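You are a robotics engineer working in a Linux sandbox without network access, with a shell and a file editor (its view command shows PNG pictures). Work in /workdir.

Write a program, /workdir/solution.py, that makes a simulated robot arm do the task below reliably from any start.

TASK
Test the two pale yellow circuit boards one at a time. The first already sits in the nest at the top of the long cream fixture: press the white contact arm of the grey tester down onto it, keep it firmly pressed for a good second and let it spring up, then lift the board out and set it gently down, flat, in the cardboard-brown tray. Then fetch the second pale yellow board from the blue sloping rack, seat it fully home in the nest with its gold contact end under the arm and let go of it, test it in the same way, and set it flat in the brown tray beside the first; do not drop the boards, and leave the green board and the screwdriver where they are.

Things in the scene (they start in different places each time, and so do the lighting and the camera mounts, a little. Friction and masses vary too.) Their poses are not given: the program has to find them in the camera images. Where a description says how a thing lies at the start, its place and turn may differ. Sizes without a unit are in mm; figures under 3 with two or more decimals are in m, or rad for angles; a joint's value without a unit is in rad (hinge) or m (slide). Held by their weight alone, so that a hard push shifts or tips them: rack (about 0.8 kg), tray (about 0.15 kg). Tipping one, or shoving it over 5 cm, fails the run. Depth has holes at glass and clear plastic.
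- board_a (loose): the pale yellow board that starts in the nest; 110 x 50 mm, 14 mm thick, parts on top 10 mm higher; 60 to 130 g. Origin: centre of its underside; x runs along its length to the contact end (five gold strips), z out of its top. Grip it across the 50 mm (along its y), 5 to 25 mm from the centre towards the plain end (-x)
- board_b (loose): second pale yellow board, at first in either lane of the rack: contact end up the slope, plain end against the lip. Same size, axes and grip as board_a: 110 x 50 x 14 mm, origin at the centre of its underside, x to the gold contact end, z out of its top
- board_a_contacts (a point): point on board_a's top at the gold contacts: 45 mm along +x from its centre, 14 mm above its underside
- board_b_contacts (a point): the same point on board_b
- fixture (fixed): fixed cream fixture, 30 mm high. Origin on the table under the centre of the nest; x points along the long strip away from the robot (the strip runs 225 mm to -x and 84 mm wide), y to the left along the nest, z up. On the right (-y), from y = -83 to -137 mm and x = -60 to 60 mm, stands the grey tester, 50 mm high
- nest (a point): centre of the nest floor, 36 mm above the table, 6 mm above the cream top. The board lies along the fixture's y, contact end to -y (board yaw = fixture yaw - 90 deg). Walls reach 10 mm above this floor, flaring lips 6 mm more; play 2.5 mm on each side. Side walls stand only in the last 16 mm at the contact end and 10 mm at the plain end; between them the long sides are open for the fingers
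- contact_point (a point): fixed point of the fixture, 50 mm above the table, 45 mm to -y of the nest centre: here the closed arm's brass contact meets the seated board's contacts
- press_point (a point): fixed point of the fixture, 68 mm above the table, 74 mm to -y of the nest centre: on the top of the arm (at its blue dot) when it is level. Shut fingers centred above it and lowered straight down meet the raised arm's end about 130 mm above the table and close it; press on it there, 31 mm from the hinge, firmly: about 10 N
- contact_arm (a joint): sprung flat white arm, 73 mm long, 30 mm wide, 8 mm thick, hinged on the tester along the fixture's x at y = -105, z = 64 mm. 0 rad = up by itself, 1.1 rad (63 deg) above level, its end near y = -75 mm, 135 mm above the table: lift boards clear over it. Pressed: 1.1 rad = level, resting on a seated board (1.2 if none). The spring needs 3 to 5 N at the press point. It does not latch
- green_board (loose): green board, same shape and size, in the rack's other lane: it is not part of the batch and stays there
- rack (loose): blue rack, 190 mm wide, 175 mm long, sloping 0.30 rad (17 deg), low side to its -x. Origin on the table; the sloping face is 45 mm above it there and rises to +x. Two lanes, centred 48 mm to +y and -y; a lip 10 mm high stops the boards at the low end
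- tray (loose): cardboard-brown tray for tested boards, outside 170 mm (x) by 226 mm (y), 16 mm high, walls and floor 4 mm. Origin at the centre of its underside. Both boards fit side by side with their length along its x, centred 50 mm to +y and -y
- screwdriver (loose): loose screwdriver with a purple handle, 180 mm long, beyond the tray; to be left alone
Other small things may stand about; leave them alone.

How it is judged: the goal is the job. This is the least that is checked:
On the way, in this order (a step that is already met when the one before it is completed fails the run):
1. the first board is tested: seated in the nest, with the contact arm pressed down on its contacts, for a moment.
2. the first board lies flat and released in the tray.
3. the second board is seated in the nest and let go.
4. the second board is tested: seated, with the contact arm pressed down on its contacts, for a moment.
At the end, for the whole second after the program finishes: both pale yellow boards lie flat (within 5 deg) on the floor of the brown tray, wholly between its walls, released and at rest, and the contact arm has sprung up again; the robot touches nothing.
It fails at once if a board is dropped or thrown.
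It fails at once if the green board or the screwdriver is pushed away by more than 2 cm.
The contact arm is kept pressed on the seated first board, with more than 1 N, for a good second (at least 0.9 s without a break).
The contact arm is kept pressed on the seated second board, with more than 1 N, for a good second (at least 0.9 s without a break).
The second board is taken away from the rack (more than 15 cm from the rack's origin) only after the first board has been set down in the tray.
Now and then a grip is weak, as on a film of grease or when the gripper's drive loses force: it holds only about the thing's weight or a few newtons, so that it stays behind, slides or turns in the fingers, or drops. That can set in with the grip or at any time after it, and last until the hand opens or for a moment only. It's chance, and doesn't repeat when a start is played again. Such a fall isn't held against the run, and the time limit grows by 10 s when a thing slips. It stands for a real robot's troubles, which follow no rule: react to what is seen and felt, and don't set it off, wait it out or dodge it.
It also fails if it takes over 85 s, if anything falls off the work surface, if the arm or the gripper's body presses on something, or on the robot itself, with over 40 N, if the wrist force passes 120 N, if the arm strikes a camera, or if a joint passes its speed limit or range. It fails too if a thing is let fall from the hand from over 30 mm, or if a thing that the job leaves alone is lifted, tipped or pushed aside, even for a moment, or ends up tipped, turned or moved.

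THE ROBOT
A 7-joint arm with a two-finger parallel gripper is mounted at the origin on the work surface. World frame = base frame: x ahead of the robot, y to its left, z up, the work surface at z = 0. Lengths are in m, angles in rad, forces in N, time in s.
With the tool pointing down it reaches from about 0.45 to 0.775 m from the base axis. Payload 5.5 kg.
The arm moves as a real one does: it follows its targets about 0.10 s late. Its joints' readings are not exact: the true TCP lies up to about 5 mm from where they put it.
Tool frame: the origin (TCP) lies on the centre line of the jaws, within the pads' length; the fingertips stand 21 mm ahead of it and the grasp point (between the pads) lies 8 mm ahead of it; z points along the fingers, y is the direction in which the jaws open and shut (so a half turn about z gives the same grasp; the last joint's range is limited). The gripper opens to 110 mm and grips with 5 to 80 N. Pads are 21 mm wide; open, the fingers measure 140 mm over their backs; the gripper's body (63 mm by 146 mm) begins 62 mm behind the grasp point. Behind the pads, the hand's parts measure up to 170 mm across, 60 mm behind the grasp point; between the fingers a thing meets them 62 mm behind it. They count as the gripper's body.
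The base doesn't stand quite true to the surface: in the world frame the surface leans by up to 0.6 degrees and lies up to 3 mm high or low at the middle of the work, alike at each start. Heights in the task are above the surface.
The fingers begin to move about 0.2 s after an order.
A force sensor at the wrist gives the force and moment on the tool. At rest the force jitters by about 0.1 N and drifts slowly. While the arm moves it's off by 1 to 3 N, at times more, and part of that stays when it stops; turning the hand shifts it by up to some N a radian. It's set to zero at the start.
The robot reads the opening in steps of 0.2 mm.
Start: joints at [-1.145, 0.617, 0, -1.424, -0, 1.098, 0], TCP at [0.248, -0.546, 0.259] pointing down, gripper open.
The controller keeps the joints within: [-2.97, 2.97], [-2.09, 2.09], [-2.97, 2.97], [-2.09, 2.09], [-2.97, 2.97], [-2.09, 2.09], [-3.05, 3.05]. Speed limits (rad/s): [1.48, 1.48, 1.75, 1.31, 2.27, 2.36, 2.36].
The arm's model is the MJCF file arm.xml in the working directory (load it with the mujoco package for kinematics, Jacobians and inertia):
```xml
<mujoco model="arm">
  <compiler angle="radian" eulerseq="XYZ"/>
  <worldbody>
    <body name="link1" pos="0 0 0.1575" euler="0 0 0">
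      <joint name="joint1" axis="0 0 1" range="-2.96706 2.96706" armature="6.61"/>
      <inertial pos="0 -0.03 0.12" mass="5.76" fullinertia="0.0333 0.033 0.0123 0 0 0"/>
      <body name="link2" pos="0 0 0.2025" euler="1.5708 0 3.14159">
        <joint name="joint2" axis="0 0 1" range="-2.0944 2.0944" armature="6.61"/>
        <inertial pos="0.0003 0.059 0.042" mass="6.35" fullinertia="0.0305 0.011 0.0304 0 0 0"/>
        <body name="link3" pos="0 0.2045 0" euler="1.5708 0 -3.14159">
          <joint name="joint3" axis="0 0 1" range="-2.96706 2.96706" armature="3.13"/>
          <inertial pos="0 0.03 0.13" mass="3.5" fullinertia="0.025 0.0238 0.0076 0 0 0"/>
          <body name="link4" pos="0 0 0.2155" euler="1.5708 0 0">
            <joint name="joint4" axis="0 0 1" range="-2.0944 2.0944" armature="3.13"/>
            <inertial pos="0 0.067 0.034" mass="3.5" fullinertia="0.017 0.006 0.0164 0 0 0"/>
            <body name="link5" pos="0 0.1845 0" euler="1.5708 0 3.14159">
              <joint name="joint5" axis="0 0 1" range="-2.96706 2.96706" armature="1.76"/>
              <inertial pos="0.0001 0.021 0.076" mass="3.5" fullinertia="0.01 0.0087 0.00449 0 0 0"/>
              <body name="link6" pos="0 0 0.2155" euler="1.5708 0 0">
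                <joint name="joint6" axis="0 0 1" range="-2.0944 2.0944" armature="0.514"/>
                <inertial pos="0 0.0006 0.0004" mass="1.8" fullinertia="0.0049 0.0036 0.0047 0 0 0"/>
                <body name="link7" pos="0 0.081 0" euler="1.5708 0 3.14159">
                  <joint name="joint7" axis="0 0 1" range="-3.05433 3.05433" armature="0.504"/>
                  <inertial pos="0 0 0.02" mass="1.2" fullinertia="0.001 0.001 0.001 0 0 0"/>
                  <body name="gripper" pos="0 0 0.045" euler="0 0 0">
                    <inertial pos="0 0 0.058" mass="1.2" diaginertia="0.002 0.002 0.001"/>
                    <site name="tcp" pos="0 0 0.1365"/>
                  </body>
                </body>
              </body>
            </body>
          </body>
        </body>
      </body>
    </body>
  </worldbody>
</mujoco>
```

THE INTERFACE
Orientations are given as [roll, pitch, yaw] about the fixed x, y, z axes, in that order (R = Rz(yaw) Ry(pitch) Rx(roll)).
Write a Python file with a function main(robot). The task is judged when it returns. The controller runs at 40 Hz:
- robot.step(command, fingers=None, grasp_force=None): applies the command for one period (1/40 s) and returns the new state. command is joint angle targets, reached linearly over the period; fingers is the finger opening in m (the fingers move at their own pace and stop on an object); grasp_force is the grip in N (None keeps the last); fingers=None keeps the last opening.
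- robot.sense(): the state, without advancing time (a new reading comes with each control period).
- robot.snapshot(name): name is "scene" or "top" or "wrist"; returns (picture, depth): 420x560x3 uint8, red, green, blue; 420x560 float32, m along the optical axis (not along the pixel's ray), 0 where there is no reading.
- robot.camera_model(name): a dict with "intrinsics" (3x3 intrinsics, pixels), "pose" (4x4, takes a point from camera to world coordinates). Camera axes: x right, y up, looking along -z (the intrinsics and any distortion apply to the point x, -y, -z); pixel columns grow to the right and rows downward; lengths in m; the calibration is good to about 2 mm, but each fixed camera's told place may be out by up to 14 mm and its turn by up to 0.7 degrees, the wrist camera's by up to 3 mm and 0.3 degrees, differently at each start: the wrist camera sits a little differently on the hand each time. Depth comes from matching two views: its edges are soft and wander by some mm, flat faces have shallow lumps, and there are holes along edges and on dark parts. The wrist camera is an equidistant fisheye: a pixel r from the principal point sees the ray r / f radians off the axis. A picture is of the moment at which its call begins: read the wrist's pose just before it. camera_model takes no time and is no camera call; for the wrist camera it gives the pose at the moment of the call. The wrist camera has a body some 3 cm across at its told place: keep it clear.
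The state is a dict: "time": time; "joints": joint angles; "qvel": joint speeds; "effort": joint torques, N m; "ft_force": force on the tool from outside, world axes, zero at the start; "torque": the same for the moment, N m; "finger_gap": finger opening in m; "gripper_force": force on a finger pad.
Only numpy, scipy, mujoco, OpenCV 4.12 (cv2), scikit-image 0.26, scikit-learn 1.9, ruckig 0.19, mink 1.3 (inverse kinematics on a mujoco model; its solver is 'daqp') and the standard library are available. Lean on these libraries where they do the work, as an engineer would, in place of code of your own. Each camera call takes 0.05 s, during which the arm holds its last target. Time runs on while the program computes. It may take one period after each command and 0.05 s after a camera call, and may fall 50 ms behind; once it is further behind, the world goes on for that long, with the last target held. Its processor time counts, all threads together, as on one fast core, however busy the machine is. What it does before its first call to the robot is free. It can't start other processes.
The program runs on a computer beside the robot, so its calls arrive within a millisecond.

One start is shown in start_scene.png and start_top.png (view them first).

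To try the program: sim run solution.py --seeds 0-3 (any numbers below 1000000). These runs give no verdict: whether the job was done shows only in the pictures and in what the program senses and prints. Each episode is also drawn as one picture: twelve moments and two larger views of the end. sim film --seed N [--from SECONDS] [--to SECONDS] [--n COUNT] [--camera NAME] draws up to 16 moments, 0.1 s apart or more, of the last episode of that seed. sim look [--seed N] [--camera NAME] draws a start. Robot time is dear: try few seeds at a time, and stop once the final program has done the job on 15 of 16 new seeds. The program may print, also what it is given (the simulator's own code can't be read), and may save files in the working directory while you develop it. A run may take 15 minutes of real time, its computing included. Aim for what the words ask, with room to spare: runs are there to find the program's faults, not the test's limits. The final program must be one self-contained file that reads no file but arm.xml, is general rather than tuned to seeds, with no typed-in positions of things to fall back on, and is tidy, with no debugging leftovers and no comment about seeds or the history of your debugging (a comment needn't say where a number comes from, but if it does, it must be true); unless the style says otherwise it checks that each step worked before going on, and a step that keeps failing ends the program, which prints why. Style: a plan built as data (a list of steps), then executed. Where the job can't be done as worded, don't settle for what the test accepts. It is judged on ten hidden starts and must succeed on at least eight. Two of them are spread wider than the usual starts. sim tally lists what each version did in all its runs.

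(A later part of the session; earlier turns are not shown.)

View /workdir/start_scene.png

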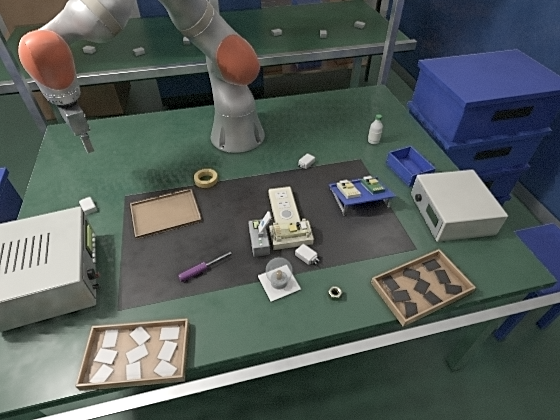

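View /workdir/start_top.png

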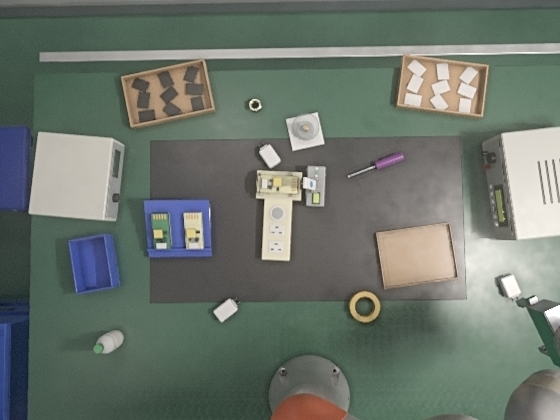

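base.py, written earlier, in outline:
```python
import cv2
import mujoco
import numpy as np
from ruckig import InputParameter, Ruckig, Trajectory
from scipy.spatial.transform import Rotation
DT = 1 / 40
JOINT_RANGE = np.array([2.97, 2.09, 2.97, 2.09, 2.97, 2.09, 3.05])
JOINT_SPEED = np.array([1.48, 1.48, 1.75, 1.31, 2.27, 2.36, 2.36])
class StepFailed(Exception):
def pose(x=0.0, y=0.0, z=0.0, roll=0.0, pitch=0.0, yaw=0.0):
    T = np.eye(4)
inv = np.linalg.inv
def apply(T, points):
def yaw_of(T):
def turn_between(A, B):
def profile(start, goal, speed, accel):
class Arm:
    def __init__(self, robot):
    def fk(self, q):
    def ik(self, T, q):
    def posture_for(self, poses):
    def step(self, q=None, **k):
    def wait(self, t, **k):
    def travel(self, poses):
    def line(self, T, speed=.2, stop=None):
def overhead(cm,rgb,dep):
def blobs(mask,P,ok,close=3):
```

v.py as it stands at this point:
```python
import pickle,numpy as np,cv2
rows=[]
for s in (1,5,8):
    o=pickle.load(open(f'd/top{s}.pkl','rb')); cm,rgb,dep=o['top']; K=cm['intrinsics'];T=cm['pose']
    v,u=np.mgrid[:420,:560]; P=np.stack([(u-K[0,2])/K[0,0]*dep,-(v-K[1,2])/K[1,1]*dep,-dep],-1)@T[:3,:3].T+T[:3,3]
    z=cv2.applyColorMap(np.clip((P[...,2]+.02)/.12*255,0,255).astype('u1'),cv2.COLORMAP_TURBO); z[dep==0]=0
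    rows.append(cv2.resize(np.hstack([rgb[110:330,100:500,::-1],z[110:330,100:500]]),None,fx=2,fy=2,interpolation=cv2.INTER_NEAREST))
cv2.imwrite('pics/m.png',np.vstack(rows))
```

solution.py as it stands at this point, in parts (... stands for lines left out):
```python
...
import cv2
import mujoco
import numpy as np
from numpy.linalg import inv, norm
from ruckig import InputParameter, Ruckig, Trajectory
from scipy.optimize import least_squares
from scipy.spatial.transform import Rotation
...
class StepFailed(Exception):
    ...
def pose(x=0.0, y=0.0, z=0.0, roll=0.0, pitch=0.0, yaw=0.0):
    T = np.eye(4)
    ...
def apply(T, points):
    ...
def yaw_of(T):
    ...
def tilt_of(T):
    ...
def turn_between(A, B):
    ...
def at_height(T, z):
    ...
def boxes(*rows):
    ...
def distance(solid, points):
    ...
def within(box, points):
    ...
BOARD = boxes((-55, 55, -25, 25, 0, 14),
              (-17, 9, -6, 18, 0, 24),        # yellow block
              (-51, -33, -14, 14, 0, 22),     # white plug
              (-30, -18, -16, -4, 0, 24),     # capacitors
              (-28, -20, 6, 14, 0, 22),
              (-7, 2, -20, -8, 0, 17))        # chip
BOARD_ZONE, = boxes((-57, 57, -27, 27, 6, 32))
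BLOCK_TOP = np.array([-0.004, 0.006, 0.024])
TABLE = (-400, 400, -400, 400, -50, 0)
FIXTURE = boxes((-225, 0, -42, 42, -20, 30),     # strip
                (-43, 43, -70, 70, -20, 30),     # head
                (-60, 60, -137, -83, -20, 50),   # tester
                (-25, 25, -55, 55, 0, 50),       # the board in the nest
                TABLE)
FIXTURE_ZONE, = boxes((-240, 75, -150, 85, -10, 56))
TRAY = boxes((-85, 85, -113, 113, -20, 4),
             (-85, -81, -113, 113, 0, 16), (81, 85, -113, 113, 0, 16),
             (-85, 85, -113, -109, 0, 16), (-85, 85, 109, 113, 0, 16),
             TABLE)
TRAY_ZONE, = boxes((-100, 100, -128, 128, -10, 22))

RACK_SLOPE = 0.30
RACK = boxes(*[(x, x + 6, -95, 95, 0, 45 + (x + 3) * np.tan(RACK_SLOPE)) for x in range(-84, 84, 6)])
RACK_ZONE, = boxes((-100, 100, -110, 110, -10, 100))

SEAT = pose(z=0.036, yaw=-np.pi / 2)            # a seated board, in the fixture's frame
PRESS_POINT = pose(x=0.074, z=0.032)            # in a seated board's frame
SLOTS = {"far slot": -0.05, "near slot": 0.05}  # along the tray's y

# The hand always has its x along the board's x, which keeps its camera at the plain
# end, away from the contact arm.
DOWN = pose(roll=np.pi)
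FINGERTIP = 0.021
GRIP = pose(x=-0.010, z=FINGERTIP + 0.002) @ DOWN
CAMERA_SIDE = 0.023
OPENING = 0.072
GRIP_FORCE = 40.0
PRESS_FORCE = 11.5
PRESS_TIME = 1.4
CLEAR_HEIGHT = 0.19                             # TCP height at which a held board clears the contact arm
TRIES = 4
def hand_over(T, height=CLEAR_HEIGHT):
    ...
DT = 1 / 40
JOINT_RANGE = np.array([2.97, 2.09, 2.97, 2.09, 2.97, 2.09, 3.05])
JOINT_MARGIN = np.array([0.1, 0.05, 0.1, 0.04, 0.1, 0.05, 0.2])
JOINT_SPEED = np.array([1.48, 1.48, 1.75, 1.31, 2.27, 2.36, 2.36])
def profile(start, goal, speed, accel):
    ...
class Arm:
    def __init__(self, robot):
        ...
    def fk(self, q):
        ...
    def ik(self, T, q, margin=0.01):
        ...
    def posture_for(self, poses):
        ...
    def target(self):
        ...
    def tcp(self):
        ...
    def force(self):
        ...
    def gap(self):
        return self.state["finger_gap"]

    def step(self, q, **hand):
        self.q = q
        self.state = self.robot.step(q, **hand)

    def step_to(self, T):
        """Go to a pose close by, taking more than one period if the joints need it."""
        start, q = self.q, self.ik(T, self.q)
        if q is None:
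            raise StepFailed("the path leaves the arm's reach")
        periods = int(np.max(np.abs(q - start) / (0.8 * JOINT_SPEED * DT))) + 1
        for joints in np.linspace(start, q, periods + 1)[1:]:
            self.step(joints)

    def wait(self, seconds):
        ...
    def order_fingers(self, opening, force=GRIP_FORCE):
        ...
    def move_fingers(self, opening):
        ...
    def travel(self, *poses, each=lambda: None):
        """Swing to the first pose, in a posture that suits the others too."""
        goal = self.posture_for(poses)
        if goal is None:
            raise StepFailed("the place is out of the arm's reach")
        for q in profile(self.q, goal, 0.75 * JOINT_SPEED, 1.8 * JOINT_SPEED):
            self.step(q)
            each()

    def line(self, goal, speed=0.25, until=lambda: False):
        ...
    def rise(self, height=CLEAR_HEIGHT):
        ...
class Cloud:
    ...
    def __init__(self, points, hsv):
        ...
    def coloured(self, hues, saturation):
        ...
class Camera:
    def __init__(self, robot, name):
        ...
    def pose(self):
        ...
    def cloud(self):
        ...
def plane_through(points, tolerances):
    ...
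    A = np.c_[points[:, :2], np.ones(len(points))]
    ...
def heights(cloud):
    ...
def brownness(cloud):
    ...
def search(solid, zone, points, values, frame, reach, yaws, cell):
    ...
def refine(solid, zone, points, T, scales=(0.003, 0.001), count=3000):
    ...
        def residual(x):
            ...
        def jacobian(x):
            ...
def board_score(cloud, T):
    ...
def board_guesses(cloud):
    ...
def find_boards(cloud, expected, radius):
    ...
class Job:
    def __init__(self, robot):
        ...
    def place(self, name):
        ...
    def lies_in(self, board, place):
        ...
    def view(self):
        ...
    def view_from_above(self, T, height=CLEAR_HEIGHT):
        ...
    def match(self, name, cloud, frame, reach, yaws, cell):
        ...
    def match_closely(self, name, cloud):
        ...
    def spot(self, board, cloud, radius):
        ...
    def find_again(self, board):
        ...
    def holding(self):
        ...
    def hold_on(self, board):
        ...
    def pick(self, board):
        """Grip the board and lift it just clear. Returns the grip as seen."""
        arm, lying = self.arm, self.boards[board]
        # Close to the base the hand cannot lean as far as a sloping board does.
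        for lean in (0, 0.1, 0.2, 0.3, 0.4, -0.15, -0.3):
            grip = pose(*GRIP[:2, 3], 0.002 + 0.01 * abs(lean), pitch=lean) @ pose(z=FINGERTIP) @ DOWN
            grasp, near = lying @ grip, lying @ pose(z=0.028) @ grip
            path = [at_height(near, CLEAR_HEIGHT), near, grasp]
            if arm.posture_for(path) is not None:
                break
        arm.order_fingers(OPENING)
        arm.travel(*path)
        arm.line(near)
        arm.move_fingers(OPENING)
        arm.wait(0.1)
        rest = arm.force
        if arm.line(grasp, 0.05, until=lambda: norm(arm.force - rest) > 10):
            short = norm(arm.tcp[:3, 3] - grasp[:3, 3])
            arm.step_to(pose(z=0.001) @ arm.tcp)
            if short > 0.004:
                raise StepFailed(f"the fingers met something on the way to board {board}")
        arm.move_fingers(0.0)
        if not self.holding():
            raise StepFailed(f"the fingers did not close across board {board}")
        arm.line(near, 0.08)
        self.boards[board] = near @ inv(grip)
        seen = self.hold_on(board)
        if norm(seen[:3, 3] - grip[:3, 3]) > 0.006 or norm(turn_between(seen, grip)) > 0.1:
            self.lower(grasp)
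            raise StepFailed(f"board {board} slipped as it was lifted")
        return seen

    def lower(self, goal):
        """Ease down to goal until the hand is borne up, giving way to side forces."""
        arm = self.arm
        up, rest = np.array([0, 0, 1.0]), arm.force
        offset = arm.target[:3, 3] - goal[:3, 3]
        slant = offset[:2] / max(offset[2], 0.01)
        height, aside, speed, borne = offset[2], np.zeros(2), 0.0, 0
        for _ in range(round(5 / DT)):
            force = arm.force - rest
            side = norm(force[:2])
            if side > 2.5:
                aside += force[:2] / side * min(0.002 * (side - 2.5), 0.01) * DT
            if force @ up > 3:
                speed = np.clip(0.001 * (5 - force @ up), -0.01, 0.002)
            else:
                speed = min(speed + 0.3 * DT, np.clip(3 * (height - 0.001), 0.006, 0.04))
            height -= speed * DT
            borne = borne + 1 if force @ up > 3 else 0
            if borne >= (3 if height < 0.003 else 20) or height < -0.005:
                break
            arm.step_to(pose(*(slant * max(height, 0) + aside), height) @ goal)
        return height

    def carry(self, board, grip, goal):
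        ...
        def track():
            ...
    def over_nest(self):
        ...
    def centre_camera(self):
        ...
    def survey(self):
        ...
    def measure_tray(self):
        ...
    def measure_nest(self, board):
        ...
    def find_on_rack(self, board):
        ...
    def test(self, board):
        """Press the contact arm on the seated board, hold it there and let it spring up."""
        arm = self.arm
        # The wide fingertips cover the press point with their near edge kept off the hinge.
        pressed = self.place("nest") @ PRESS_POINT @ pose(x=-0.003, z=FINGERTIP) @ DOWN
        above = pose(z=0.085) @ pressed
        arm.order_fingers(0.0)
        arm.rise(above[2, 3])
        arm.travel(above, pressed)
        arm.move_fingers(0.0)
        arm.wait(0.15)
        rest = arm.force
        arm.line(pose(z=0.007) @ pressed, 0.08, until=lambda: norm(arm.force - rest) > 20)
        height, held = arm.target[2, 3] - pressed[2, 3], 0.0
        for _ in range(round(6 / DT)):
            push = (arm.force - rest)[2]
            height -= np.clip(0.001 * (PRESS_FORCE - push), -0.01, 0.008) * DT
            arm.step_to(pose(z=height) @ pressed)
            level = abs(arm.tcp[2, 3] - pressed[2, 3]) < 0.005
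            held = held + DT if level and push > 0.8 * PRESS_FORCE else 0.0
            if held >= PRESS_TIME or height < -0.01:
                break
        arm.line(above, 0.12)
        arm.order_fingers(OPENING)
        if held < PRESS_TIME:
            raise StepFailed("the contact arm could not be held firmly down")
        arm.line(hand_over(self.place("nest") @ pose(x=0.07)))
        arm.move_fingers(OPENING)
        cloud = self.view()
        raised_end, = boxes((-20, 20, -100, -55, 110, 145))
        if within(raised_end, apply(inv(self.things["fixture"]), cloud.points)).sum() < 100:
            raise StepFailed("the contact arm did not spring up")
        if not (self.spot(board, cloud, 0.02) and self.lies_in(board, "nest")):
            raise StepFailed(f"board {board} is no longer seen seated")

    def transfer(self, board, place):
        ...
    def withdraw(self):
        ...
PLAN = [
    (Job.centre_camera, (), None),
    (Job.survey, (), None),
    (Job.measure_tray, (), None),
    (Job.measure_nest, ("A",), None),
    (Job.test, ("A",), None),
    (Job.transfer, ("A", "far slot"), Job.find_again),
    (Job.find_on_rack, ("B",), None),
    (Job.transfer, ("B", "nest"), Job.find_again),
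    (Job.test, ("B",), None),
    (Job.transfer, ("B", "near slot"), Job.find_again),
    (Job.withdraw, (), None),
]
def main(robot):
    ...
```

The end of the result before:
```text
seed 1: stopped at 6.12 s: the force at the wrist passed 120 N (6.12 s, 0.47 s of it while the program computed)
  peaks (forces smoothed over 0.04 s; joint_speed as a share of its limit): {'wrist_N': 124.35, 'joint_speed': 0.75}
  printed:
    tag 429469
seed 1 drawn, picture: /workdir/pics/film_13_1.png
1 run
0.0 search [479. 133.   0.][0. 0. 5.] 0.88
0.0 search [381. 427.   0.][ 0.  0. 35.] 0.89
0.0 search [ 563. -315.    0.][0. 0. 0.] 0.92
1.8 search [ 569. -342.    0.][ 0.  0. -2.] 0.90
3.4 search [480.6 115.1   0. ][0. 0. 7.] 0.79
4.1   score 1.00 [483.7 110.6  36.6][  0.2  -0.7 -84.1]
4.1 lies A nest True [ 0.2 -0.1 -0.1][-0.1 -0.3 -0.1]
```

```bash
cd /workdir; cat > lg.py <<'E'
import pickle,sys,numpy as np
np.set_printoptions(precision=1,suppress=True,linewidth=200,threshold=99999)
L=pickle.load(open(f'd/r{sys.argv[1]}.pkl','rb'))[0]
L=L[(L[:,0]>float(sys.argv[2]))&(L[:,0]<float(sys.argv[3]))][::int(sys.argv[4])]
for l in L: print('%.2f'%l[0],l[1:4]*1000,'%.1f'%(l[6]*1000),l[7:10],'%.1f %.1f'%(l[13]*1000,l[14]))
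E
python lg.py 429469 4 7 2; sim film --seed 1 --from 5.4 --to 6.1 --n 4
```

```text
4.02 [456.5 122.2 150.1] 150.0 [-1.   1.7 -0.2] 110.4 0.0
4.07 [456.5 122.2 150. ] 150.0 [-0.6  2.   0.1] 110.4 0.0
4.24 [456.5 122.2 150. ] 150.0 [-0.9  2.   0.1] 110.4 0.0
4.29 [456.5 122.2 150. ] 150.2 [-0.9  1.9 -0.2] 110.4 0.0
4.34 [456.5 122.2 150.1] 151.3 [-0.8  1.8 -0.5] 110.4 0.0
4.39 [456.5 122.2 150.7] 154.4 [-1.   1.8 -1. ] 110.4 0.0
4.44 [456.4 122.2 152.6] 159.1 [-0.9  1.5 -1.3] 107.6 0.0
4.49 [456.4 122.2 156. ] 164.5 [-0.9  2.2 -1. ] 93.5 0.0
4.54 [456.4 122.2 160.5] 169.5 [-0.6  1.8 -0.1] 75.0 0.0
4.59 [456.5 122.2 165.5] 173.1 [-0.8  1.5  0.6] 54.7 0.0
4.64 [456.6 122.2 169.8] 174.8 [-0.4  1.6  1.5] 34.0 0.0
4.69 [456.7 122.2 172.8] 175.2 [-0.6  1.4  1.2] 14.3 0.0
4.74 [456.7 122.2 174.3] 175.2 [-0.4  1.7  0.9] 5.0 0.0
4.79 [456.6 122.2 174.9] 174.9 [-1.1  2.1  0.7] 1.7 0.0
4.84 [456.8 121.8 175. ] 174.6 [-1.5  2.6  0.2] 0.7 0.0
4.89 [457.8 120.4 174.8] 174.8 [-2.   3.7 -0.2] 0.5 0.0
4.94 [460.1 117.2 174.8] 174.9 [-1.6  4.3  0.1] 0.5 0.0
4.99 [463.5 111.4 174.8] 175.0 [-1.9  4.2  0.4] 0.5 0.0
5.04 [467.6 102.9 175. ] 175.2 [-1.7  4.1  0.2] 0.5 0.0
5.09 [472.   92.2 175.1] 175.3 [-1.1  3.1  0.4] 0.5 0.0
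5.14 [476.3  80.4 175.2] 175.5 [-0.3  1.4  0.4] 0.5 0.0
5.19 [480.2  68.6 175.4] 175.6 [-0.3  0.4  0.8] 0.5 0.0
5.24 [483.7  58.2 175.5] 175.7 [-0.3  0.1 -0.7] 0.5 0.0
5.29 [486.7  50.1 175.6] 175.5 [-0.8 -1.3  0.1] 0.5 0.0
5.34 [489.   44.9 175.6] 175.2 [-0.1 -0.9  0.2] 0.5 0.0
5.39 [490.2  42.1 175.4] 175.2 [-0.4  0.2 -0.4] 0.5 0.0
5.44 [490.6  41.  175.2] 175.2 [-0.4  1.   0.1] 0.5 0.0
5.49 [490.8  40.7 175.2] 175.2 [-0.6  1.5 -0.2] 0.5 0.0
5.54 [490.8  40.6 175.2] 175.2 [-0.6  1.9  0.3] 0.5 0.0
5.59 [490.9  40.6 175.2] 175.1 [-0.8  1.8 -0. ] 0.5 0.0
5.64 [490.9  40.6 175.1] 174.6 [-0.8  1.8  0.1] 0.5 0.0
5.69 [490.9  40.6 174.9] 172.6 [-1.   1.6  0.8] 0.5 0.0
5.74 [490.9  40.6 173.7] 169.1 [-1.   2.   1.4] 0.5 0.0
5.79 [491.   40.6 171.4] 165.2 [-0.9  1.8  0.8] 0.5 0.0
5.84 [491.   40.6 168. ] 161.2 [-0.6  1.7  0.6] 0.5 0.0
5.89 [490.9  40.6 164.3] 157.2 [-1.1  1.9 -0.2] 0.5 0.0
5.94 [490.9  40.6 160.3] 153.2 [-1.1  1.8  0.1] 0.5 0.0
5.99 [490.9  40.6 156.3] 149.2 [-1.6  1.4  0.1] 0.5 0.0
6.04 [490.9  40.6 152.3] 145.2 [-2.9  5.  13.6] 0.5 8.4
6.09 [491.5  42.1 149.5] 143.4 [-23.2  59.3 118.2] 0.5 59.1
picture: /workdir/pics/part_0_1.png
```

```bash
cd /workdir; cat > ed.py <<'E'
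def sub(a,b,new):
    s=open('solution.py').read(); assert s.count(a)==1,(a,s.count(a)); i=s.index(a); j=s.index(b,i) if b else i+len(a)
    open('solution.py','w').write(s[:i]+new+s[j:])
E
python - <<'E'
from ed import sub
sub('PRESS_POINT = ','SLOTS','''HINGE = pose(x=0.105, z=0.028)                  # of the contact arm, in a seated board's frame
PRESS_EDGE = (-0.044, 0, 0.004)                 # from the hinge: where the fingertips' leading edge bears
''')
sub('        # The wide fingertips','        arm.order_fingers(OPENING)\n        if held','''        hinge = self.place("nest") @ HINGE

        def hand(angle):
            """The fingertips follow the arm's arc: friction jams it if they push straight down."""
            return hinge @ pose(*apply(pose(pitch=angle), PRESS_EDGE)) @ pose(PAD_WIDTH / 2, 0, FINGERTIP) @ DOWN

        angle = behind = 1.25
        above = at_height(hand(behind), 0.175)
        arm.order_fingers(0.0)
        arm.rise(above[2, 3])
        arm.travel(above, hand(0))
        arm.move_fingers(0.0)
        arm.line(hand(behind))
        arm.wait(0.25)
        rest, held = arm.force, 0.0
        for angle, in profile([behind], [0.1], [1.5], [4]):
            arm.step_to(hand(angle))
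            if norm(arm.force - rest) > 15:
                break
        for _ in range(round(8 / DT)):
            push = (arm.force - rest)[2]
            speed = 0.003 if push < 5.5 else np.clip(1e-4 * (PRESS_FORCE - push), -0.005, 0.003)
            angle -= speed * DT / abs(PRESS_EDGE[0])
            arm.step_to(hand(angle))
            held = held + DT if abs(angle) < 0.09 and push > 0.8 * PRESS_FORCE else 0.0
            if held >= PRESS_TIME or angle < -0.15:
                break
        for angle, in profile([angle], [behind], [2], [6]):
            arm.step_to(hand(angle))
        arm.line(above)
''')
sub('FINGERTIP = 0.021\n',None,'FINGERTIP = 0.021\nPAD_WIDTH = 0.021\n')
sub('min(0.002 * (side - 2.5), 0.01)',None,'min(0.0005 * (side - 2.5), 0.005)')
sub('np.clip(0.001 * (5 - force @ up), -0.01, 0.002)',None,'np.clip(1e-4 * (5 - force @ up), -0.005, 0.002)')
sub('np.clip(3 * (height - 0.001), 0.006, 0.04)',None,'np.clip(4 * (height - 0.001), 0.003, 0.02)')
sub('arm.line(grasp, 0.05,',None,'arm.line(grasp, 0.03,')
E
cat solution.py dbg_tail.py > dbg.py; sim run dbg.py --seeds 1-1; cat d/r429469.txt; python lg.py 429469 6 13 4
```

```text
seed 1: ran (59.89 s, 0.27 s of it while the program computed)
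  peaks (forces smoothed over 0.04 s; joint_speed as a share of its limit): {'wrist_N': 15.37, 'joint_speed': 0.75}
  printed:
    58.6 Both boards are tested and lie in the tray.
    tag 429469
seed 1 drawn, picture: /workdir/pics/film_14_1.png
1 run
0.0 search [479. 133.   0.][0. 0. 5.] 0.88
0.0 search [381. 427.   0.][ 0.  0. 35.] 0.89
0.0 search [ 563. -315.    0.][0. 0. 0.] 0.92
1.7 search [ 569. -342.    0.][ 0.  0. -2.] 0.90
3.2 search [483.6 115.3   0. ][0. 0. 7.] 0.79
4.0   score 1.00 [483.8 110.6  36.6][ -0.   -0.7 -83.7]
4.0 lies A nest True [ 0.2 -0.3 -0.1][-0.3 -0.3  0.2]
13.0   score 0.99 [482.2 111.1  36.1][  0.2  -0.6 -83.2]
13.0 lies A nest True [-0.4 -1.8 -0.6][-0.1 -0.2  0.8]
13.0 lies A far slot False [  99.3 -496.4   31.9][ 0.  -0.4 98.4]
16.9   score 0.93 [481.8 110.5  65. ][  0.3  -0.6 -83.5]
16.9 grip [-10.8   0.3  22. ][-0.1 -0.   0.3]
19.4   score 0.99 [ 587.7 -388.3  167.7][  0.1   0.3 177.9]
19.4 grip [-10.8   0.5  22.1][ 0.1 -0.1  0.8]
20.6   score 0.95 [ 567.5 -388.    30.5][  0.2   0.3 178.6]
20.6 grip [-10.8   0.4  22.1][ 0.  -0.1  0.6]
22.6 lower [0.  0.  1.2]
23.9   score 1.00 [ 566.9 -387.8    7.5][  0.   -0.1 178.4]
23.9 lies A far slot True [ 0.8 -0.1  1. ][-0.2 -0.4  0. ]
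26.7 search [402.4 401.7   0. ][ 0.  0. 29.] 0.77
26.7   score 0.99 [418.4 355.4  44. ][ -1.  -17.9  34.7]
26.7 lies B nest False [-250.1  -39.4    9.2][ -0.5 -17.8 118.5]
31.0   score 0.94 [413.  351.8  71.1][ -1.4 -17.8  34.7]
31.0 grip [-12.2   0.2  23.1][ 0.4 -0.1  0. ]
33.3   score 0.99 [482.  130.6 166.9][  0.4  -0.5 -83.7]
33.3 grip [-12.2   0.2  23.2][ 0.3 -0.  -0.2]
34.4   score 0.94 [483.6 111.   60.8][  0.3  -0.4 -84.2]
34.4 grip [-12.2   0.3  23.1][ 0.3 -0.   0.1]
36.7 lower [0.  0.  0.4]
38.0   score 1.00 [483.7 110.3  36.8][  0.1  -0.7 -83.5]
38.0 lies B nest True [ 0.4 -0.4  0.1][-0.2 -0.3  0.4]
47.1   score 0.99 [482.3 111.5  36.1][  0.2  -0.6 -83.6]
47.1 lies B nest True [-0.9 -1.6 -0.6][-0.1 -0.2  0.3]
47.1 lies B near slot False [  99.2 -396.8   31.9][-0.1 -0.4 98. ]
51.0   score 0.93 [481.9 110.8  65.1][  0.2  -0.6 -83.8]
51.0 grip [-11.    0.4  22. ][-0.1 -0.1  0.1]
53.3   score 0.99 [ 590.4 -288.6  167.8][  0.3   0.2 178.6]
53.3 grip [-11.    0.4  22.1][-0.1 -0.1 -0.1]
54.5   score 0.95 [ 570.4 -288.    30.1][  0.    0.2 178.5]
54.5 grip [-11.    0.3  22.1][ 0.1 -0.  -0.1]
56.5 lower [0.  0.  1.1]
57.8   score 1.00 [ 569.8 -287.8    7. ][  0.2  -0.1 178. ]
57.8 lies B near slot True [ 0.8 -0.2  0.9][ 0.  -0.4 -0.4]
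58.6 Both boards are tested and lie in the tray.
6.02 [494.5   6.6 129.5] 129.4 [-0.9  2.  -0.1] 0.5 0.0
6.12 [494.6   6.6 129.4] 129.4 [-0.9  1.9  0.1] 0.5 0.0
6.22 [494.6   6.6 129.4] 129.4 [-1.   1.8  0.1] 0.5 0.0
6.32 [494.6   6.8 129.4] 129.1 [-1.1  1.4 -0.1] 0.5 0.0
6.42 [494.4   8.1 129. ] 128.3 [-0.8  1.4  0.4] 0.5 0.0
6.52 [494.1  11.  128. ] 126.5 [-0.9  1.1  0.3] 0.5 0.0
6.62 [493.7  15.4 126.2] 123.6 [-0.9  1.1  1.7] 0.5 0.6
6.72 [493.2  20.7 123.1] 119.6 [-0.9  0.7  2.2] 0.5 0.7
6.82 [492.7  25.8 119.1] 114.8 [-0.4  1.8  1.8] 0.5 0.8
6.92 [492.3  30.3 114.3] 109.4 [-0.8  2.3  2.5] 0.5 1.0
7.02 [491.9  34.1 108.9] 103.8 [-0.   2.5  3. ] 0.5 1.1
7.12 [491.7  36.8 103.5] 99.2 [-0.3  3.7  3.1] 0.5 1.2
7.22 [491.6  38.5  99.1] 96.1 [0.6 3.7 2.6] 0.5 1.3
7.32 [491.5  39.2  96.2] 94.7 [0.6 3.1 2.7] 0.5 1.3
7.42 [491.5  39.5  94.9] 94.6 [0.5 3.3 2.5] 0.5 1.3
7.52 [491.5  39.6  94.6] 94.3 [0.3 3.4 3. ] 0.5 1.3
7.62 [491.5  39.6  94.3] 94.0 [0.2 3.7 2.7] 0.5 1.3
7.72 [491.5  39.7  94. ] 93.7 [0.5 3.6 3.1] 0.5 1.3
7.82 [491.5  39.8  93.7] 93.4 [0.5 3.6 3.2] 0.5 1.3
7.92 [491.5  39.8  93.4] 93.1 [0.4 3.6 2.9] 0.5 1.3
8.02 [491.5  39.9  93.1] 92.8 [0.6 3.7 3.2] 0.5 1.3
8.12 [491.5  39.9  92.9] 92.5 [0.5 3.8 3.2] 0.5 1.3
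8.22 [491.5  40.   92.5] 92.2 [0.7 4.1 2.7] 0.5 1.3
8.32 [491.5  40.   92.3] 91.9 [0.4 3.9 2.9] 0.5 1.3
8.42 [491.5  40.   92. ] 91.6 [0.6 4.  3.1] 0.5 1.4
8.52 [491.5  40.1  91.7] 91.3 [0.4 4.1 3.2] 0.5 1.4
8.62 [491.5  40.1  91.4] 91.0 [0.5 4.2 3. ] 0.5 1.4
8.72 [491.5  40.2  91.1] 90.7 [0.5 4.3 2.9] 0.5 1.4
8.82 [491.5  40.2  90.8] 90.4 [0.5 4.2 3.1] 0.5 1.4
8.92 [491.5  40.2  90.5] 90.1 [0.3 4.2 2.9] 0.5 1.4
9.02 [491.5  40.2  90.2] 89.8 [0.3 4.3 6.1] 0.5 3.3
9.12 [491.5  40.2  90.1] 89.8 [-2.4  3.7 15.7] 0.5 7.8
9.22 [491.5  40.3  90.1] 89.8 [-2.3  3.8 14.7] 0.5 7.3
9.32 [491.5  40.2  90.1] 89.8 [-2.3  3.9 13.3] 0.5 6.6
9.42 [491.5  40.2  90.1] 89.9 [-1.8  3.9 12.6] 0.5 6.2
9.52 [491.5  40.2  90.1] 89.9 [-1.9  3.9 12.2] 0.5 6.0
9.62 [491.5  40.2  90.1] 89.9 [-1.8  4.  12. ] 0.5 5.9
9.72 [491.5  40.2  90.1] 89.9 [-1.6  3.8 11.7] 0.5 5.8
9.82 [491.5  40.2  90.1] 89.9 [-1.8  3.9 11.6] 0.5 5.8
9.92 [491.5  40.2  90.1] 89.9 [-1.8  3.6 11.5] 0.5 5.7
10.02 [491.5  40.2  90.1] 89.9 [-1.8  4.  11.5] 0.5 5.7
10.12 [491.5  40.2  90.1] 89.9 [-1.7  3.8 11.3] 0.5 5.7
10.22 [491.5  40.2  90.1] 89.9 [-1.5  3.9 11.3] 0.5 5.7
10.32 [491.5  40.2  90.1] 89.9 [-1.7  3.8 11.6] 0.5 5.7
10.42 [491.5  40.2  90.1] 89.9 [-1.5  4.1 11.4] 0.5 5.7
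10.52 [491.5  40.2  90.1] 89.9 [-1.6  3.7 11.7] 0.5 5.7
10.62 [491.4  40.2  90.2] 91.0 [0.6 4.1 2.4] 0.5 1.4
10.72 [491.4  40.   91.7] 94.7 [0.5 3.1 1.9] 0.5 1.2
10.82 [491.4  39.3  95.6] 100.7 [0.1 3.3 1.5] 0.5 1.0
10.92 [491.5  37.4 101.8] 108.4 [-0.1  2.7  1.4] 0.5 0.7
11.02 [491.9  33.8 109.1] 115.6 [-1.1  1.5  1.1] 0.5 0.5
11.12 [492.3  28.5 116.1] 121.6 [-1.   1.2  0.6] 0.5 0.3
11.22 [493.   22.1 121.9] 125.9 [-0.9  1.8  0.7] 0.5 0.2
11.32 [493.7  15.5 126. ] 128.2 [-0.8  2.1  0.8] 0.5 0.1
11.42 [494.2  10.4 128.2] 129.2 [-0.7  1.4  0.1] 0.5 0.0
11.52 [494.5   7.5 129.2] 129.4 [-0.6  1.1  0.3] 0.5 0.0
11.62 [494.6   6.7 129.4] 129.6 [-1.   1.7 -0.1] 0.5 0.0
11.72 [494.5   6.6 130.2] 133.9 [-0.8  1.4 -1.2] 0.5 0.0
11.82 [494.4   6.6 135.9] 146.7 [-0.7  1.9 -1.9] 0.5 0.0
11.92 [494.5   6.6 148.7] 162.2 [-1.   2.1 -0.2] 0.5 0.0
12.02 [494.7   6.6 163.1] 172.7 [0.1 1.3 1.3] 0.5 0.0
12.12 [494.8   6.6 172.2] 175.0 [-0.6  2.   1.5] 0.5 0.0
12.22 [494.7   6.6 174.7] 175.0 [-0.6  1.9  0.5] 0.5 0.0
12.32 [494.2   7.2 175.2] 176.3 [-0.2  0.8 -0.3] 0.5 0.0
12.42 [491.1  11.8 176.9] 180.1 [ 0.  -0.3  0.1] 17.4 0.0
12.52 [484.2  22.6 180.7] 185.0 [-0.9  1.3  0.8] 55.9 0.0
12.62 [475.9  35.7 185.3] 188.7 [-1.   2.6  0.7] 70.0 0.0
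12.72 [470.   45.1 188.7] 190.0 [-2.2  2.9  1.2] 71.9 0.0
12.82 [467.9  48.3 189.9] 190.0 [-1.   2.4  0.2] 71.9 0.0
12.92 [467.5  48.7 190. ] 190.0 [-1.   1.8  0.3] 72.1 0.0
```

View /workdir/pics/film_14_1.png

```bash
cd /workdir; python lg.py 429469 13 24 5; python lg.py 429469 28.5 31 4;python lg.py 429469 35.5 37.5 3
```

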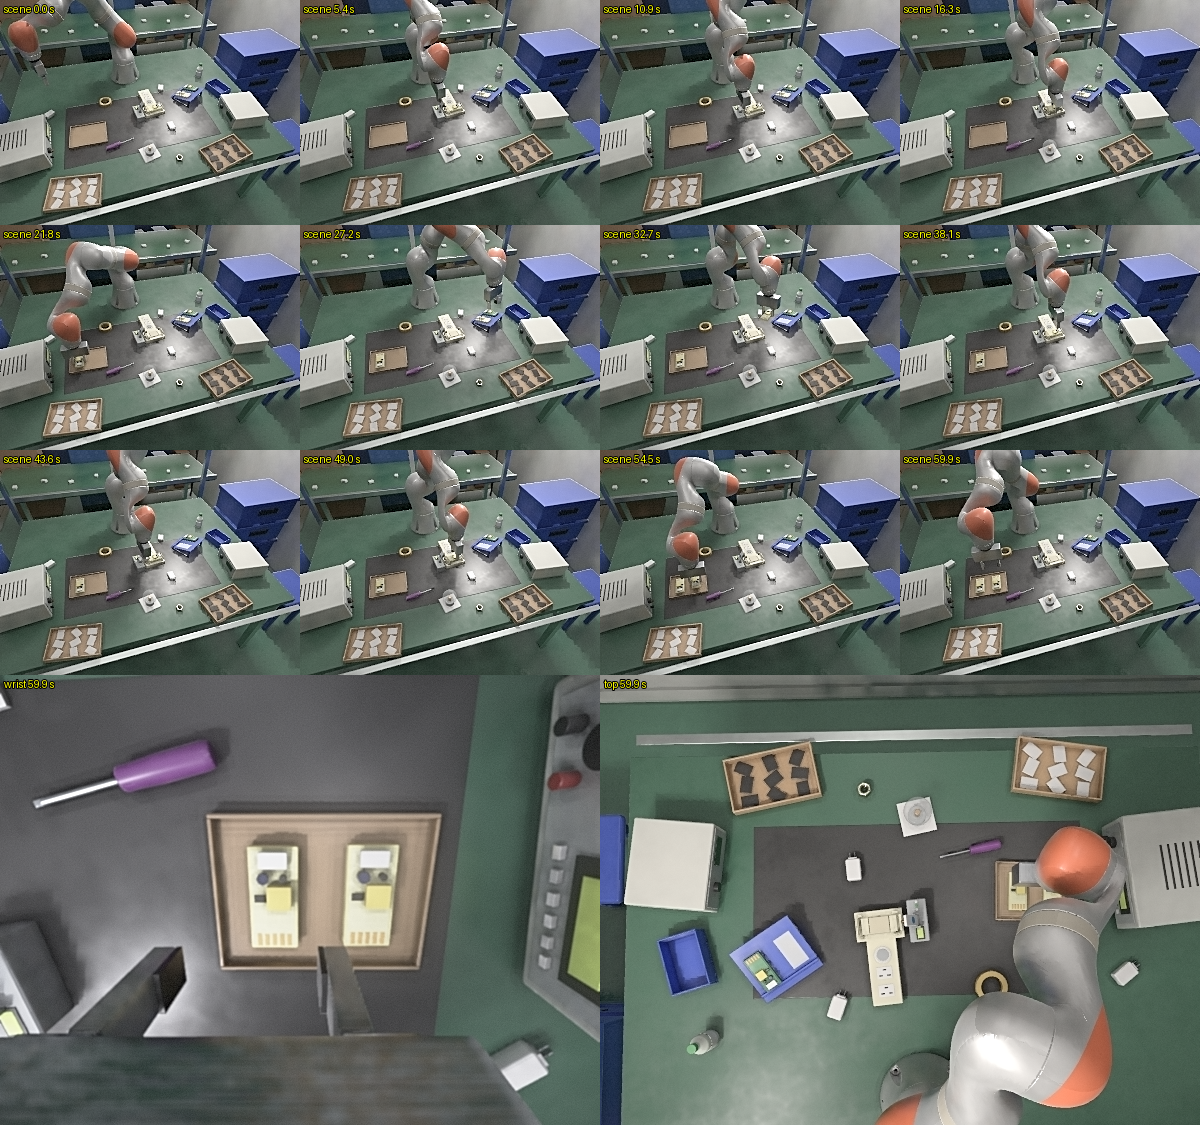

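```text
13.07 [467.5  48.7 190. ] 190.0 [-0.6  1.6  0.1] 72.1 0.0
13.19 [467.5  49.  189.8] 189.1 [-1.3  0.8  0.2] 72.1 0.0
13.32 [470.2  56.5 189.3] 189.7 [-0.6 -0.5 -0.2] 72.1 0.0
13.44 [474.9  79.5 189.9] 190.5 [-1.3  0.3 -0.4] 72.1 0.0
13.57 [478.2 106.3 190.7] 190.9 [-1.   3.6  0.7] 72.1 0.0
13.69 [480.5 119.8 190.4] 190.0 [-0.4  3.6 -0.2] 72.1 0.0
13.82 [480.7 121.5 189.7] 187.4 [-0.6  1.8  0.5] 72.1 0.0
13.94 [480.9 121.6 183.4] 171.8 [-0.8  1.9  2. ] 72.1 0.0
14.07 [481.  121.6 163.6] 143.1 [-1.   1.2  2. ] 72.1 0.0
14.19 [481.  121.6 134.3] 112.8 [0.1 1.2 1.4] 72.1 0.0
14.32 [480.7 121.5 106.5] 92.6 [-1.1  1.9 -1.8] 72.1 0.0
14.44 [480.6 121.5  90.9] 87.1 [-1.2  2.  -2.4] 72.1 0.0
14.57 [480.6 121.5  87.2] 87.0 [-1.1  1.8 -0.3] 72.1 0.0
14.69 [480.7 121.5  87. ] 86.4 [-0.8  1.7  0. ] 72.1 0.0
14.82 [480.8 121.5  85.3] 82.8 [-0.9  1.6  0.3] 72.1 0.0
14.94 [480.8 121.5  81.8] 79.1 [-1.2  1.7 -0.1] 72.1 0.0
15.07 [480.8 121.5  78. ] 75.3 [-0.8  1.8  0.3] 72.1 0.0
15.19 [480.8 121.4  74.3] 71.6 [-1.   1.6 -0.2] 72.1 0.0
15.32 [480.8 121.4  70.5] 67.8 [-0.7  2.1 -0.3] 72.1 0.0
15.44 [480.8 121.3  66.8] 64.1 [-0.7  1.6  0.6] 72.1 0.0
15.57 [480.9 121.3  63. ] 60.3 [-1.   1.8 -0.2] 72.1 0.0
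15.69 [480.8 121.3  59.8] 59.0 [-0.7  1.8 -0.6] 72.1 0.0
15.82 [480.9 121.2  59. ] 59.0 [-0.8  1.8 -0.2] 72.1 0.0
15.94 [480.9 121.3  59. ] 59.0 [-0.9  1.8  0.1] 62.8 0.0
16.07 [481.1 121.3  59. ] 59.0 [ 1.7  2.1 -1. ] 49.7 39.9
16.19 [481.1 121.3  59. ] 59.0 [ 1.9  1.9 -0.9] 49.7 39.9
16.32 [481.1 121.3  59.3] 61.6 [ 2.2  2.3 -2.4] 49.7 39.9
16.44 [481.  121.4  64.4] 71.0 [ 2.   2.2 -2.4] 49.7 39.9
16.57 [480.8 121.4  73.8] 81.0 [-1.3  1.7 -1.5] 49.7 39.9
16.69 [480.8 121.5  83.1] 86.8 [-0.5  1.5  0.2] 49.7 39.9
16.82 [480.8 121.6  86.7] 87.0 [-1.1  1.7 -0.5] 49.7 39.9
16.94 [480.7 121.5  87. ] 87.0 [-0.9  1.7 -1. ] 49.7 39.9
17.12 [480.7 121.6  87.3] 89.5 [-0.7  1.6 -2.1] 49.7 39.9
17.24 [480.4 122.7  93.4] 104.9 [-0.6  1.1 -4.1] 49.7 39.9
17.37 [480.  126.5 112.8] 133.0 [-0.8  0.7 -3.6] 49.7 39.9
17.49 [479.6 132.1 141.7] 163.0 [-0.4  1.4 -1.2] 49.7 39.9
17.62 [479.1 137.5 169.4] 183.7 [-1.2  2.4  0.5] 49.7 39.9
17.74 [478.8 140.7 185.7] 189.9 [-0.9  3.   1. ] 49.7 39.9
17.87 [478.6 141.4 189.7] 189.6 [-0.6  2.1 -0.5] 49.7 39.9
17.99 [478.8 138.1 188.3] 183.7 [-2.3  4.1  0.1] 49.7 39.9
18.12 [486.7 121.1 181.1] 176.0 [-2.8  4.8 -1.2] 49.7 39.9
18.24 [512.4  86.1 176.1] 177.2 [-2.2  6.6 -1.5] 49.7 39.9
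18.37 [553.8  29.3 179.6] 185.6 [ 1.   3.8 -2.5] 49.7 39.9
18.49 [594.5 -43.7 188.4] 195.5 [ 0.6  3.8 -0.2] 49.7 39.9
18.62 [ 623.6 -126.8  198.4] 206.0 [ 2.5  3.2 -1. ] 49.7 39.9
18.74 [ 637.9 -216.8  208.7] 214.2 [2.  0.6 0.7] 49.7 39.9
18.87 [ 633.8 -301.8  213.6] 210.1 [ 1.6 -3.2  2.7] 49.7 39.9
18.99 [ 617.9 -359.4  205.7] 195.5 [-0.5 -3.2 -0.5] 49.7 39.9
19.12 [ 602.7 -384.5  193.4] 190.1 [-1.7 -3.1 -3.4] 49.7 39.9
19.24 [ 598.5 -389.   190. ] 190.0 [ 0.4  0.7 -1.4] 49.7 39.9
19.37 [ 598.3 -389.1  189.9] 190.0 [ 0.5  0.8 -1.1] 49.7 39.9
19.54 [ 598.3 -389.1  189.6] 187.4 [ 0.6  0.7 -0.3] 49.7 39.9
19.67 [ 597.6 -389.1  183.6] 172.0 [0.1 0.8 1.4] 49.7 39.9
19.79 [ 594.8 -389.1  164. ] 143.6 [1.5 0.3 0.6] 49.7 39.9
19.92 [ 590.4 -389.   134.7] 112.7 [ 0.4  0.7 -0.8] 49.7 39.9
20.04 [ 585.9 -388.8  103.9] 82.2 [-0.3  1.4 -1. ] 49.7 39.9
20.17 [ 581.5 -388.6   75.3] 60.2 [ 0.   1.3 -2.6] 49.7 39.9
20.29 [ 578.8 -388.4   57.6] 52.9 [ 0.1  1.4 -3.7] 49.7 39.9
20.42 [ 578.2 -388.5   52.9] 52.7 [ 0.6  1.3 -1.8] 49.7 39.9
20.54 [ 578.2 -388.5   52.6] 52.7 [ 0.5  1.1 -1. ] 49.7 39.9
20.72 [ 578.2 -388.5   52.6] 52.7 [ 0.5  0.9 -1.2] 49.7 39.9
20.84 [ 578.3 -388.5   52.6] 52.7 [ 0.4  0.9 -1. ] 49.7 39.9
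20.97 [ 578.3 -388.5   52.4] 51.1 [ 0.7  1.  -0.5] 49.7 39.9
21.09 [ 578.3 -388.5   50.4] 48.6 [ 0.5  0.9 -1. ] 49.7 39.9
21.22 [ 578.3 -388.5   47.9] 46.1 [ 0.5  1.  -1. ] 49.7 39.9
21.34 [ 578.3 -388.5   45.4] 43.6 [ 0.3  1.2 -1.2] 49.7 39.9
21.47 [ 578.3 -388.5   42.9] 41.1 [ 0.3  1.  -1.1] 49.7 39.9
21.59 [ 578.3 -388.5   40.4] 38.6 [ 0.6  1.  -0.9] 49.7 39.9
21.72 [ 578.3 -388.5   37.9] 36.1 [ 0.4  1.  -0.9] 49.7 39.9
21.84 [ 578.3 -388.5   35.4] 33.7 [ 0.3  1.2 -0.8] 49.7 39.9
21.97 [ 578.3 -388.5   33.1] 32.0 [ 0.3  1.1 -1.3] 49.7 39.9
22.09 [ 578.3 -388.5   31.7] 31.1 [ 0.5  1.1 -1.1] 49.7 39.9
22.22 [ 578.3 -388.5   30.9] 30.5 [ 0.4  1.1 -1. ] 49.7 39.9
22.34 [ 578.4 -388.5   30.4] 30.1 [ 0.5  1.1 -0.9] 49.7 39.9
22.47 [ 578.4 -388.5   30. ] 29.8 [0.3 1.3 0.5] 49.7 39.9
22.59 [ 578.4 -388.6   29.8] 29.6 [-0.9  2.1  6.8] 49.7 39.9
22.72 [ 578.5 -388.6   29.8] 29.6 [-1.1  2.1  6.7] 49.7 39.9
22.84 [ 578.4 -388.6   29.7] 29.6 [0.4 1.2 0.3] 64.3 0.0
22.97 [ 578.4 -388.6   29.6] 29.6 [0.3 1.2 0.2] 71.4 0.0
23.09 [ 578.3 -388.5   30.3] 34.1 [ 0.4  1.3 -1.3] 71.9 0.0
23.22 [ 578.2 -388.4   38.8] 52.8 [ 1.2  0.8 -2.3] 72.1 0.0
23.34 [ 578.3 -388.5   61. ] 81.6 [-0.5  0.9 -1. ] 72.1 0.0
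23.47 [ 578.5 -388.6   89.2] 106.0 [0.6 0.7 1.5] 72.1 0.0
23.59 [ 578.6 -388.7  109.4] 115.9 [0.2 0.9 2.7] 72.1 0.0
23.72 [ 578.6 -388.7  116. ] 116.5 [0.3 0.8 0.7] 72.1 0.0
23.84 [ 578.4 -388.6  116.5] 116.5 [ 0.4  0.9 -0. ] 72.1 0.0
28.52 [397.2 341.6  92.7] 89.4 [-1.  -0.2 -1.6] 72.1 0.0
28.62 [397.2 341.7  89.8] 89.4 [-1.3  0.1 -0.7] 72.1 0.0
28.72 [397.2 341.8  89.4] 89.4 [-1.3 -0.1 -0.2] 72.1 0.0
28.82 [397.3 341.8  89.1] 87.6 [-1.4 -0.   0.3] 72.1 0.0
28.92 [397.9 342.2  87.2] 84.7 [-1.4 -0.1 -0. ] 72.1 0.0
29.02 [398.6 342.6  84.4] 81.9 [-1.  -0.  -0.2] 72.1 0.0
29.12 [399.4 343.1  81.6] 79.0 [-1.1  0.2 -0.4] 72.1 0.0
29.22 [400.2 343.6  78.7] 76.2 [-1.7  0.1 -0.2] 72.1 0.0
29.32 [401.  344.1  75.9] 73.3 [-1.4 -0.2 -0.2] 72.1 0.0
29.42 [401.8 344.6  73. ] 70.5 [-1.3  0.2 -0.2] 72.1 0.0
29.52 [402.6 345.   70.2] 67.6 [-1.2  0.1 -0.3] 72.1 0.0
29.62 [403.3 345.5  67.3] 64.8 [-1.2 -0.1 -0.3] 72.1 0.0
29.72 [404.1 346.   64.5] 62.8 [-1.1  0.1 -0.3] 72.1 0.0
29.82 [404.5 346.2  63. ] 62.8 [-1.4  0.  -0.7] 72.1 0.0
29.92 [404.6 346.3  62.8] 62.8 [-1.2 -0.1 -0.1] 72.1 0.0
30.02 [404.6 346.3  62.8] 62.8 [-1.5 -0.  -0.5] 62.8 0.0
30.12 [404.6 346.3  62.8] 62.8 [-1.5 -0.1 -0. ] 49.7 40.0
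30.22 [404.6 346.3  62.8] 62.8 [-1.6 -0.1  0.1] 49.7 40.0
30.32 [404.6 346.3  62.8] 62.9 [-1.5  0.  -0.3] 49.7 40.0
30.42 [404.4 346.1  63.4] 66.7 [-0.2  0.7 -2.4] 49.7 40.0
30.52 [403.1 345.3  67.9] 74.2 [-1.2 -0.2 -2.1] 49.7 40.0
30.62 [401.2 344.2  75. ] 81.8 [-1.2 -0.3 -0.7] 49.7 40.0
30.72 [399.2 342.9  82.5] 88.1 [-1.5  0.3 -0.7] 49.7 40.0
30.82 [397.8 342.1  87.9] 89.4 [-1.5 -0.4 -0. ] 49.7 40.0
30.92 [397.3 341.8  89.3] 89.4 [-1.1 -0.3 -0.9] 49.7 40.0
35.52 [482.8 123.2  70.4] 68.6 [-0.8  1.5 -0.7] 49.7 40.0
35.59 [482.8 123.2  68.9] 67.1 [-1.   1.7 -0.9] 49.7 40.0
35.67 [482.9 123.2  67.4] 65.6 [-0.6  1.9 -0.5] 49.7 40.0
35.74 [482.9 123.2  65.9] 64.3 [-0.9  1.7 -0.9] 49.7 40.0
35.82 [482.9 123.2  64.6] 63.3 [-0.9  1.5 -1. ] 49.7 40.0
35.89 [482.9 123.2  63.5] 62.6 [-1.1  1.8 -0.7] 49.7 40.0
35.97 [482.9 123.1  62.8] 62.1 [-1.   1.6 -0.7] 49.7 40.0
36.04 [482.9 123.1  62.2] 61.7 [-1.   1.8 -0.8] 49.7 40.0
36.12 [482.9 123.1  61.8] 61.4 [-1.2  1.8 -0.7] 49.7 40.0
36.19 [482.9 123.1  61.5] 61.2 [-1.1  1.7 -0.5] 49.7 40.0
36.27 [482.9 123.1  61.2] 61.0 [-1.   1.8 -0.8] 49.7 40.0
36.34 [482.9 123.1  61. ] 60.8 [-0.9  1.8 -0.8] 49.7 40.0
36.42 [482.9 123.1  60.8] 60.5 [-0.8  1.5 -0.9] 49.7 40.0
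36.49 [482.9 123.1  60.6] 60.3 [-0.9  1.8 -0.7] 49.7 40.0
36.57 [482.9 123.1  60.3] 60.1 [-0.8  1.8 -0.4] 49.7 40.0
36.64 [482.9 123.1  60.1] 59.9 [-1.1  1.9  1.2] 49.7 40.0
36.72 [482.9 123.1  60.1] 59.8 [-4.   1.1 13.4] 49.7 40.0
36.79 [483.  123.2  60.1] 59.8 [-4.   1.  13.8] 49.7 40.0
36.87 [483.  123.2  60.1] 59.8 [-3.7  1.1 13.9] 49.7 40.0
36.94 [483.  123.2  60. ] 59.8 [-2.   1.7  0. ] 52.8 0.0
37.02 [482.9 123.1  59.8] 59.8 [-0.8  1.6  0.2] 67.4 0.0
37.09 [482.9 123.1  59.8] 59.8 [-0.8  1.4  0.3] 71.2 0.0
37.17 [482.9 123.1  59.8] 60.4 [-0.8  1.8  0.1] 71.9 0.0
37.24 [482.9 123.1  60.6] 64.3 [-0.8  1.6 -1.1] 71.9 0.0
37.32 [482.8 123.1  64.1] 73.7 [-1.1  2.2 -2. ] 71.9 0.0
37.39 [482.7 123.1  72.6] 88.4 [-0.7  3.1 -2.1] 72.1 0.0
37.47 [482.8 123.1  86. ] 105.9 [-0.8  1.8 -0.9] 72.1 0.0
```

```bash
cd /workdir; python - <<'E'
from ed import sub
sub('    def step_to(self, T):','        if q is None:\n            raise StepFailed("the path','''    def step_to(self, T, posture=None):
        """Go to a pose close by, taking more than one period if the joints need it."""
        start = self.q
        q = self.ik(T, start if posture is None else posture)
        if q is None:
            q = posture
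''')
sub('        for q in profile(self.q, goal','            each()','''        start, ends = self.q, (self.target[2, 3], poses[0][2, 3])
        for q in profile(start, goal, 0.7 * JOINT_SPEED, 1.8 * JOINT_SPEED):
            height = np.interp(norm(q - start), (0, norm(goal - start) + 1e-9), ends)
            self.step_to(at_height(self.fk(q), height), q)
''')
sub('"""Swing to the first pose, in',None,'"""Swing to the first pose without dipping, in')
E
cat > t.py <<'E'
from base import *
import pickle
for s in (1,2,3,8):
    P,ok=overhead(*pickle.load(open(f'd/top{s}.pkl','rb'))['top']);Q=P[ok];Q=Q[(Q[:,2]>.085)&(Q[:,0]>.35)&(Q[:,0]<.85)]
    for m in (Q[:,1]<-.4,(Q[:,1]>.5)&(Q[:,1]<.75)): print(s,np.percentile(Q[m],[.5,99.5],axis=0).round(3).tolist())
E
python t.py; cat solution.py dbg_tail.py > dbg.py; sim run dbg.py --seeds 2-9
```

```text
1 [[0.457, -0.698, 0.087], [0.757, -0.507, 0.148]]
1 [[0.526, 0.581, 0.086], [0.762, 0.699, 0.105]]
2 [[0.475, -0.699, 0.087], [0.778, -0.528, 0.148]]
2 [[0.553, 0.566, 0.086], [0.787, 0.699, 0.106]]
3 [[0.468, -0.691, 0.087], [0.764, -0.536, 0.147]]
3 [[0.541, 0.554, 0.086], [0.775, 0.699, 0.106]]
8 [[0.463, -0.699, 0.087], [0.764, -0.536, 0.148]]
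8 [[0.544, 0.552, 0.086], [0.779, 0.7, 0.106]]
seed 2: ran (59.75 s, 0.25 s of it while the program computed)
  peaks (forces smoothed over 0.04 s; joint_speed as a share of its limit): {'wrist_N': 13.42, 'joint_speed': 0.7}
  printed:
    58.5 Both boards are tested and lie in the tray.
    tag 447822
seed 3: ran (60.94 s, 0.49 s of it while the program computed)
  peaks (forces smoothed over 0.04 s; joint_speed as a share of its limit): {'wrist_N': 14.2, 'joint_speed': 0.7}
  printed:
    59.6 Both boards are tested and lie in the tray.
    tag 459926
seed 4: ran (58.03 s, 0.28 s of it while the program computed)
  peaks (forces smoothed over 0.04 s; joint_speed as a share of its limit): {'wrist_N': 15.86, 'joint_speed': 0.7}
  printed:
    56.7 Both boards are tested and lie in the tray.
    tag 432166
seed 5: ran (60.15 s, 0.53 s of it while the program computed)
  peaks (forces smoothed over 0.04 s; joint_speed as a share of its limit): {'wrist_N': 13.26, 'joint_speed': 0.7}
  printed:
    58.9 Both boards are tested and lie in the tray.
    tag 443639
seed 6: ran (60.23 s, 0.53 s of it while the program computed)
  peaks (forces smoothed over 0.04 s; joint_speed as a share of its limit): {'wrist_N': 12.42, 'joint_speed': 0.7}
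  printed:
    58.9 Both boards are tested and lie in the tray.
    tag 467217
seed 7: ran (61.08 s, 0.6 s of it while the program computed)
  peaks (forces smoothed over 0.04 s; joint_speed as a share of its limit): {'wrist_N': 16.25, 'joint_speed': 0.7}
  printed:
    59.8 Both boards are tested and lie in the tray.
    tag 424341
seed 8: ran (60.16 s, 0.33 s of it while the program computed)
  peaks (forces smoothed over 0.04 s; joint_speed as a share of its limit): {'wrist_N': 14.54, 'joint_speed': 0.7}
  printed:
    58.9 Both boards are tested and lie in the tray.
    tag 465382
seed 9: ran (60.35 s, 0.28 s of it while the program computed)
  peaks (forces smoothed over 0.04 s; joint_speed as a share of its limit): {'wrist_N': 17.05, 'joint_speed': 0.7}
  printed:
    59.0 Both boards are tested and lie in the tray.
    tag 448999
seed 2 drawn, picture: /workdir/pics/film_22_2.png
seed 3 drawn, picture: /workdir/pics/film_22_3.png
seed 4 drawn, picture: /workdir/pics/film_22_4.png
seed 5 drawn, picture: /workdir/pics/film_22_5.png
seed 6 drawn, picture: /workdir/pics/film_22_6.png
seed 7 drawn, picture: /workdir/pics/film_22_7.png
seed 8 drawn, picture: /workdir/pics/film_22_8.png
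seed 9 drawn, picture: /workdir/pics/film_22_9.png
8 run
```

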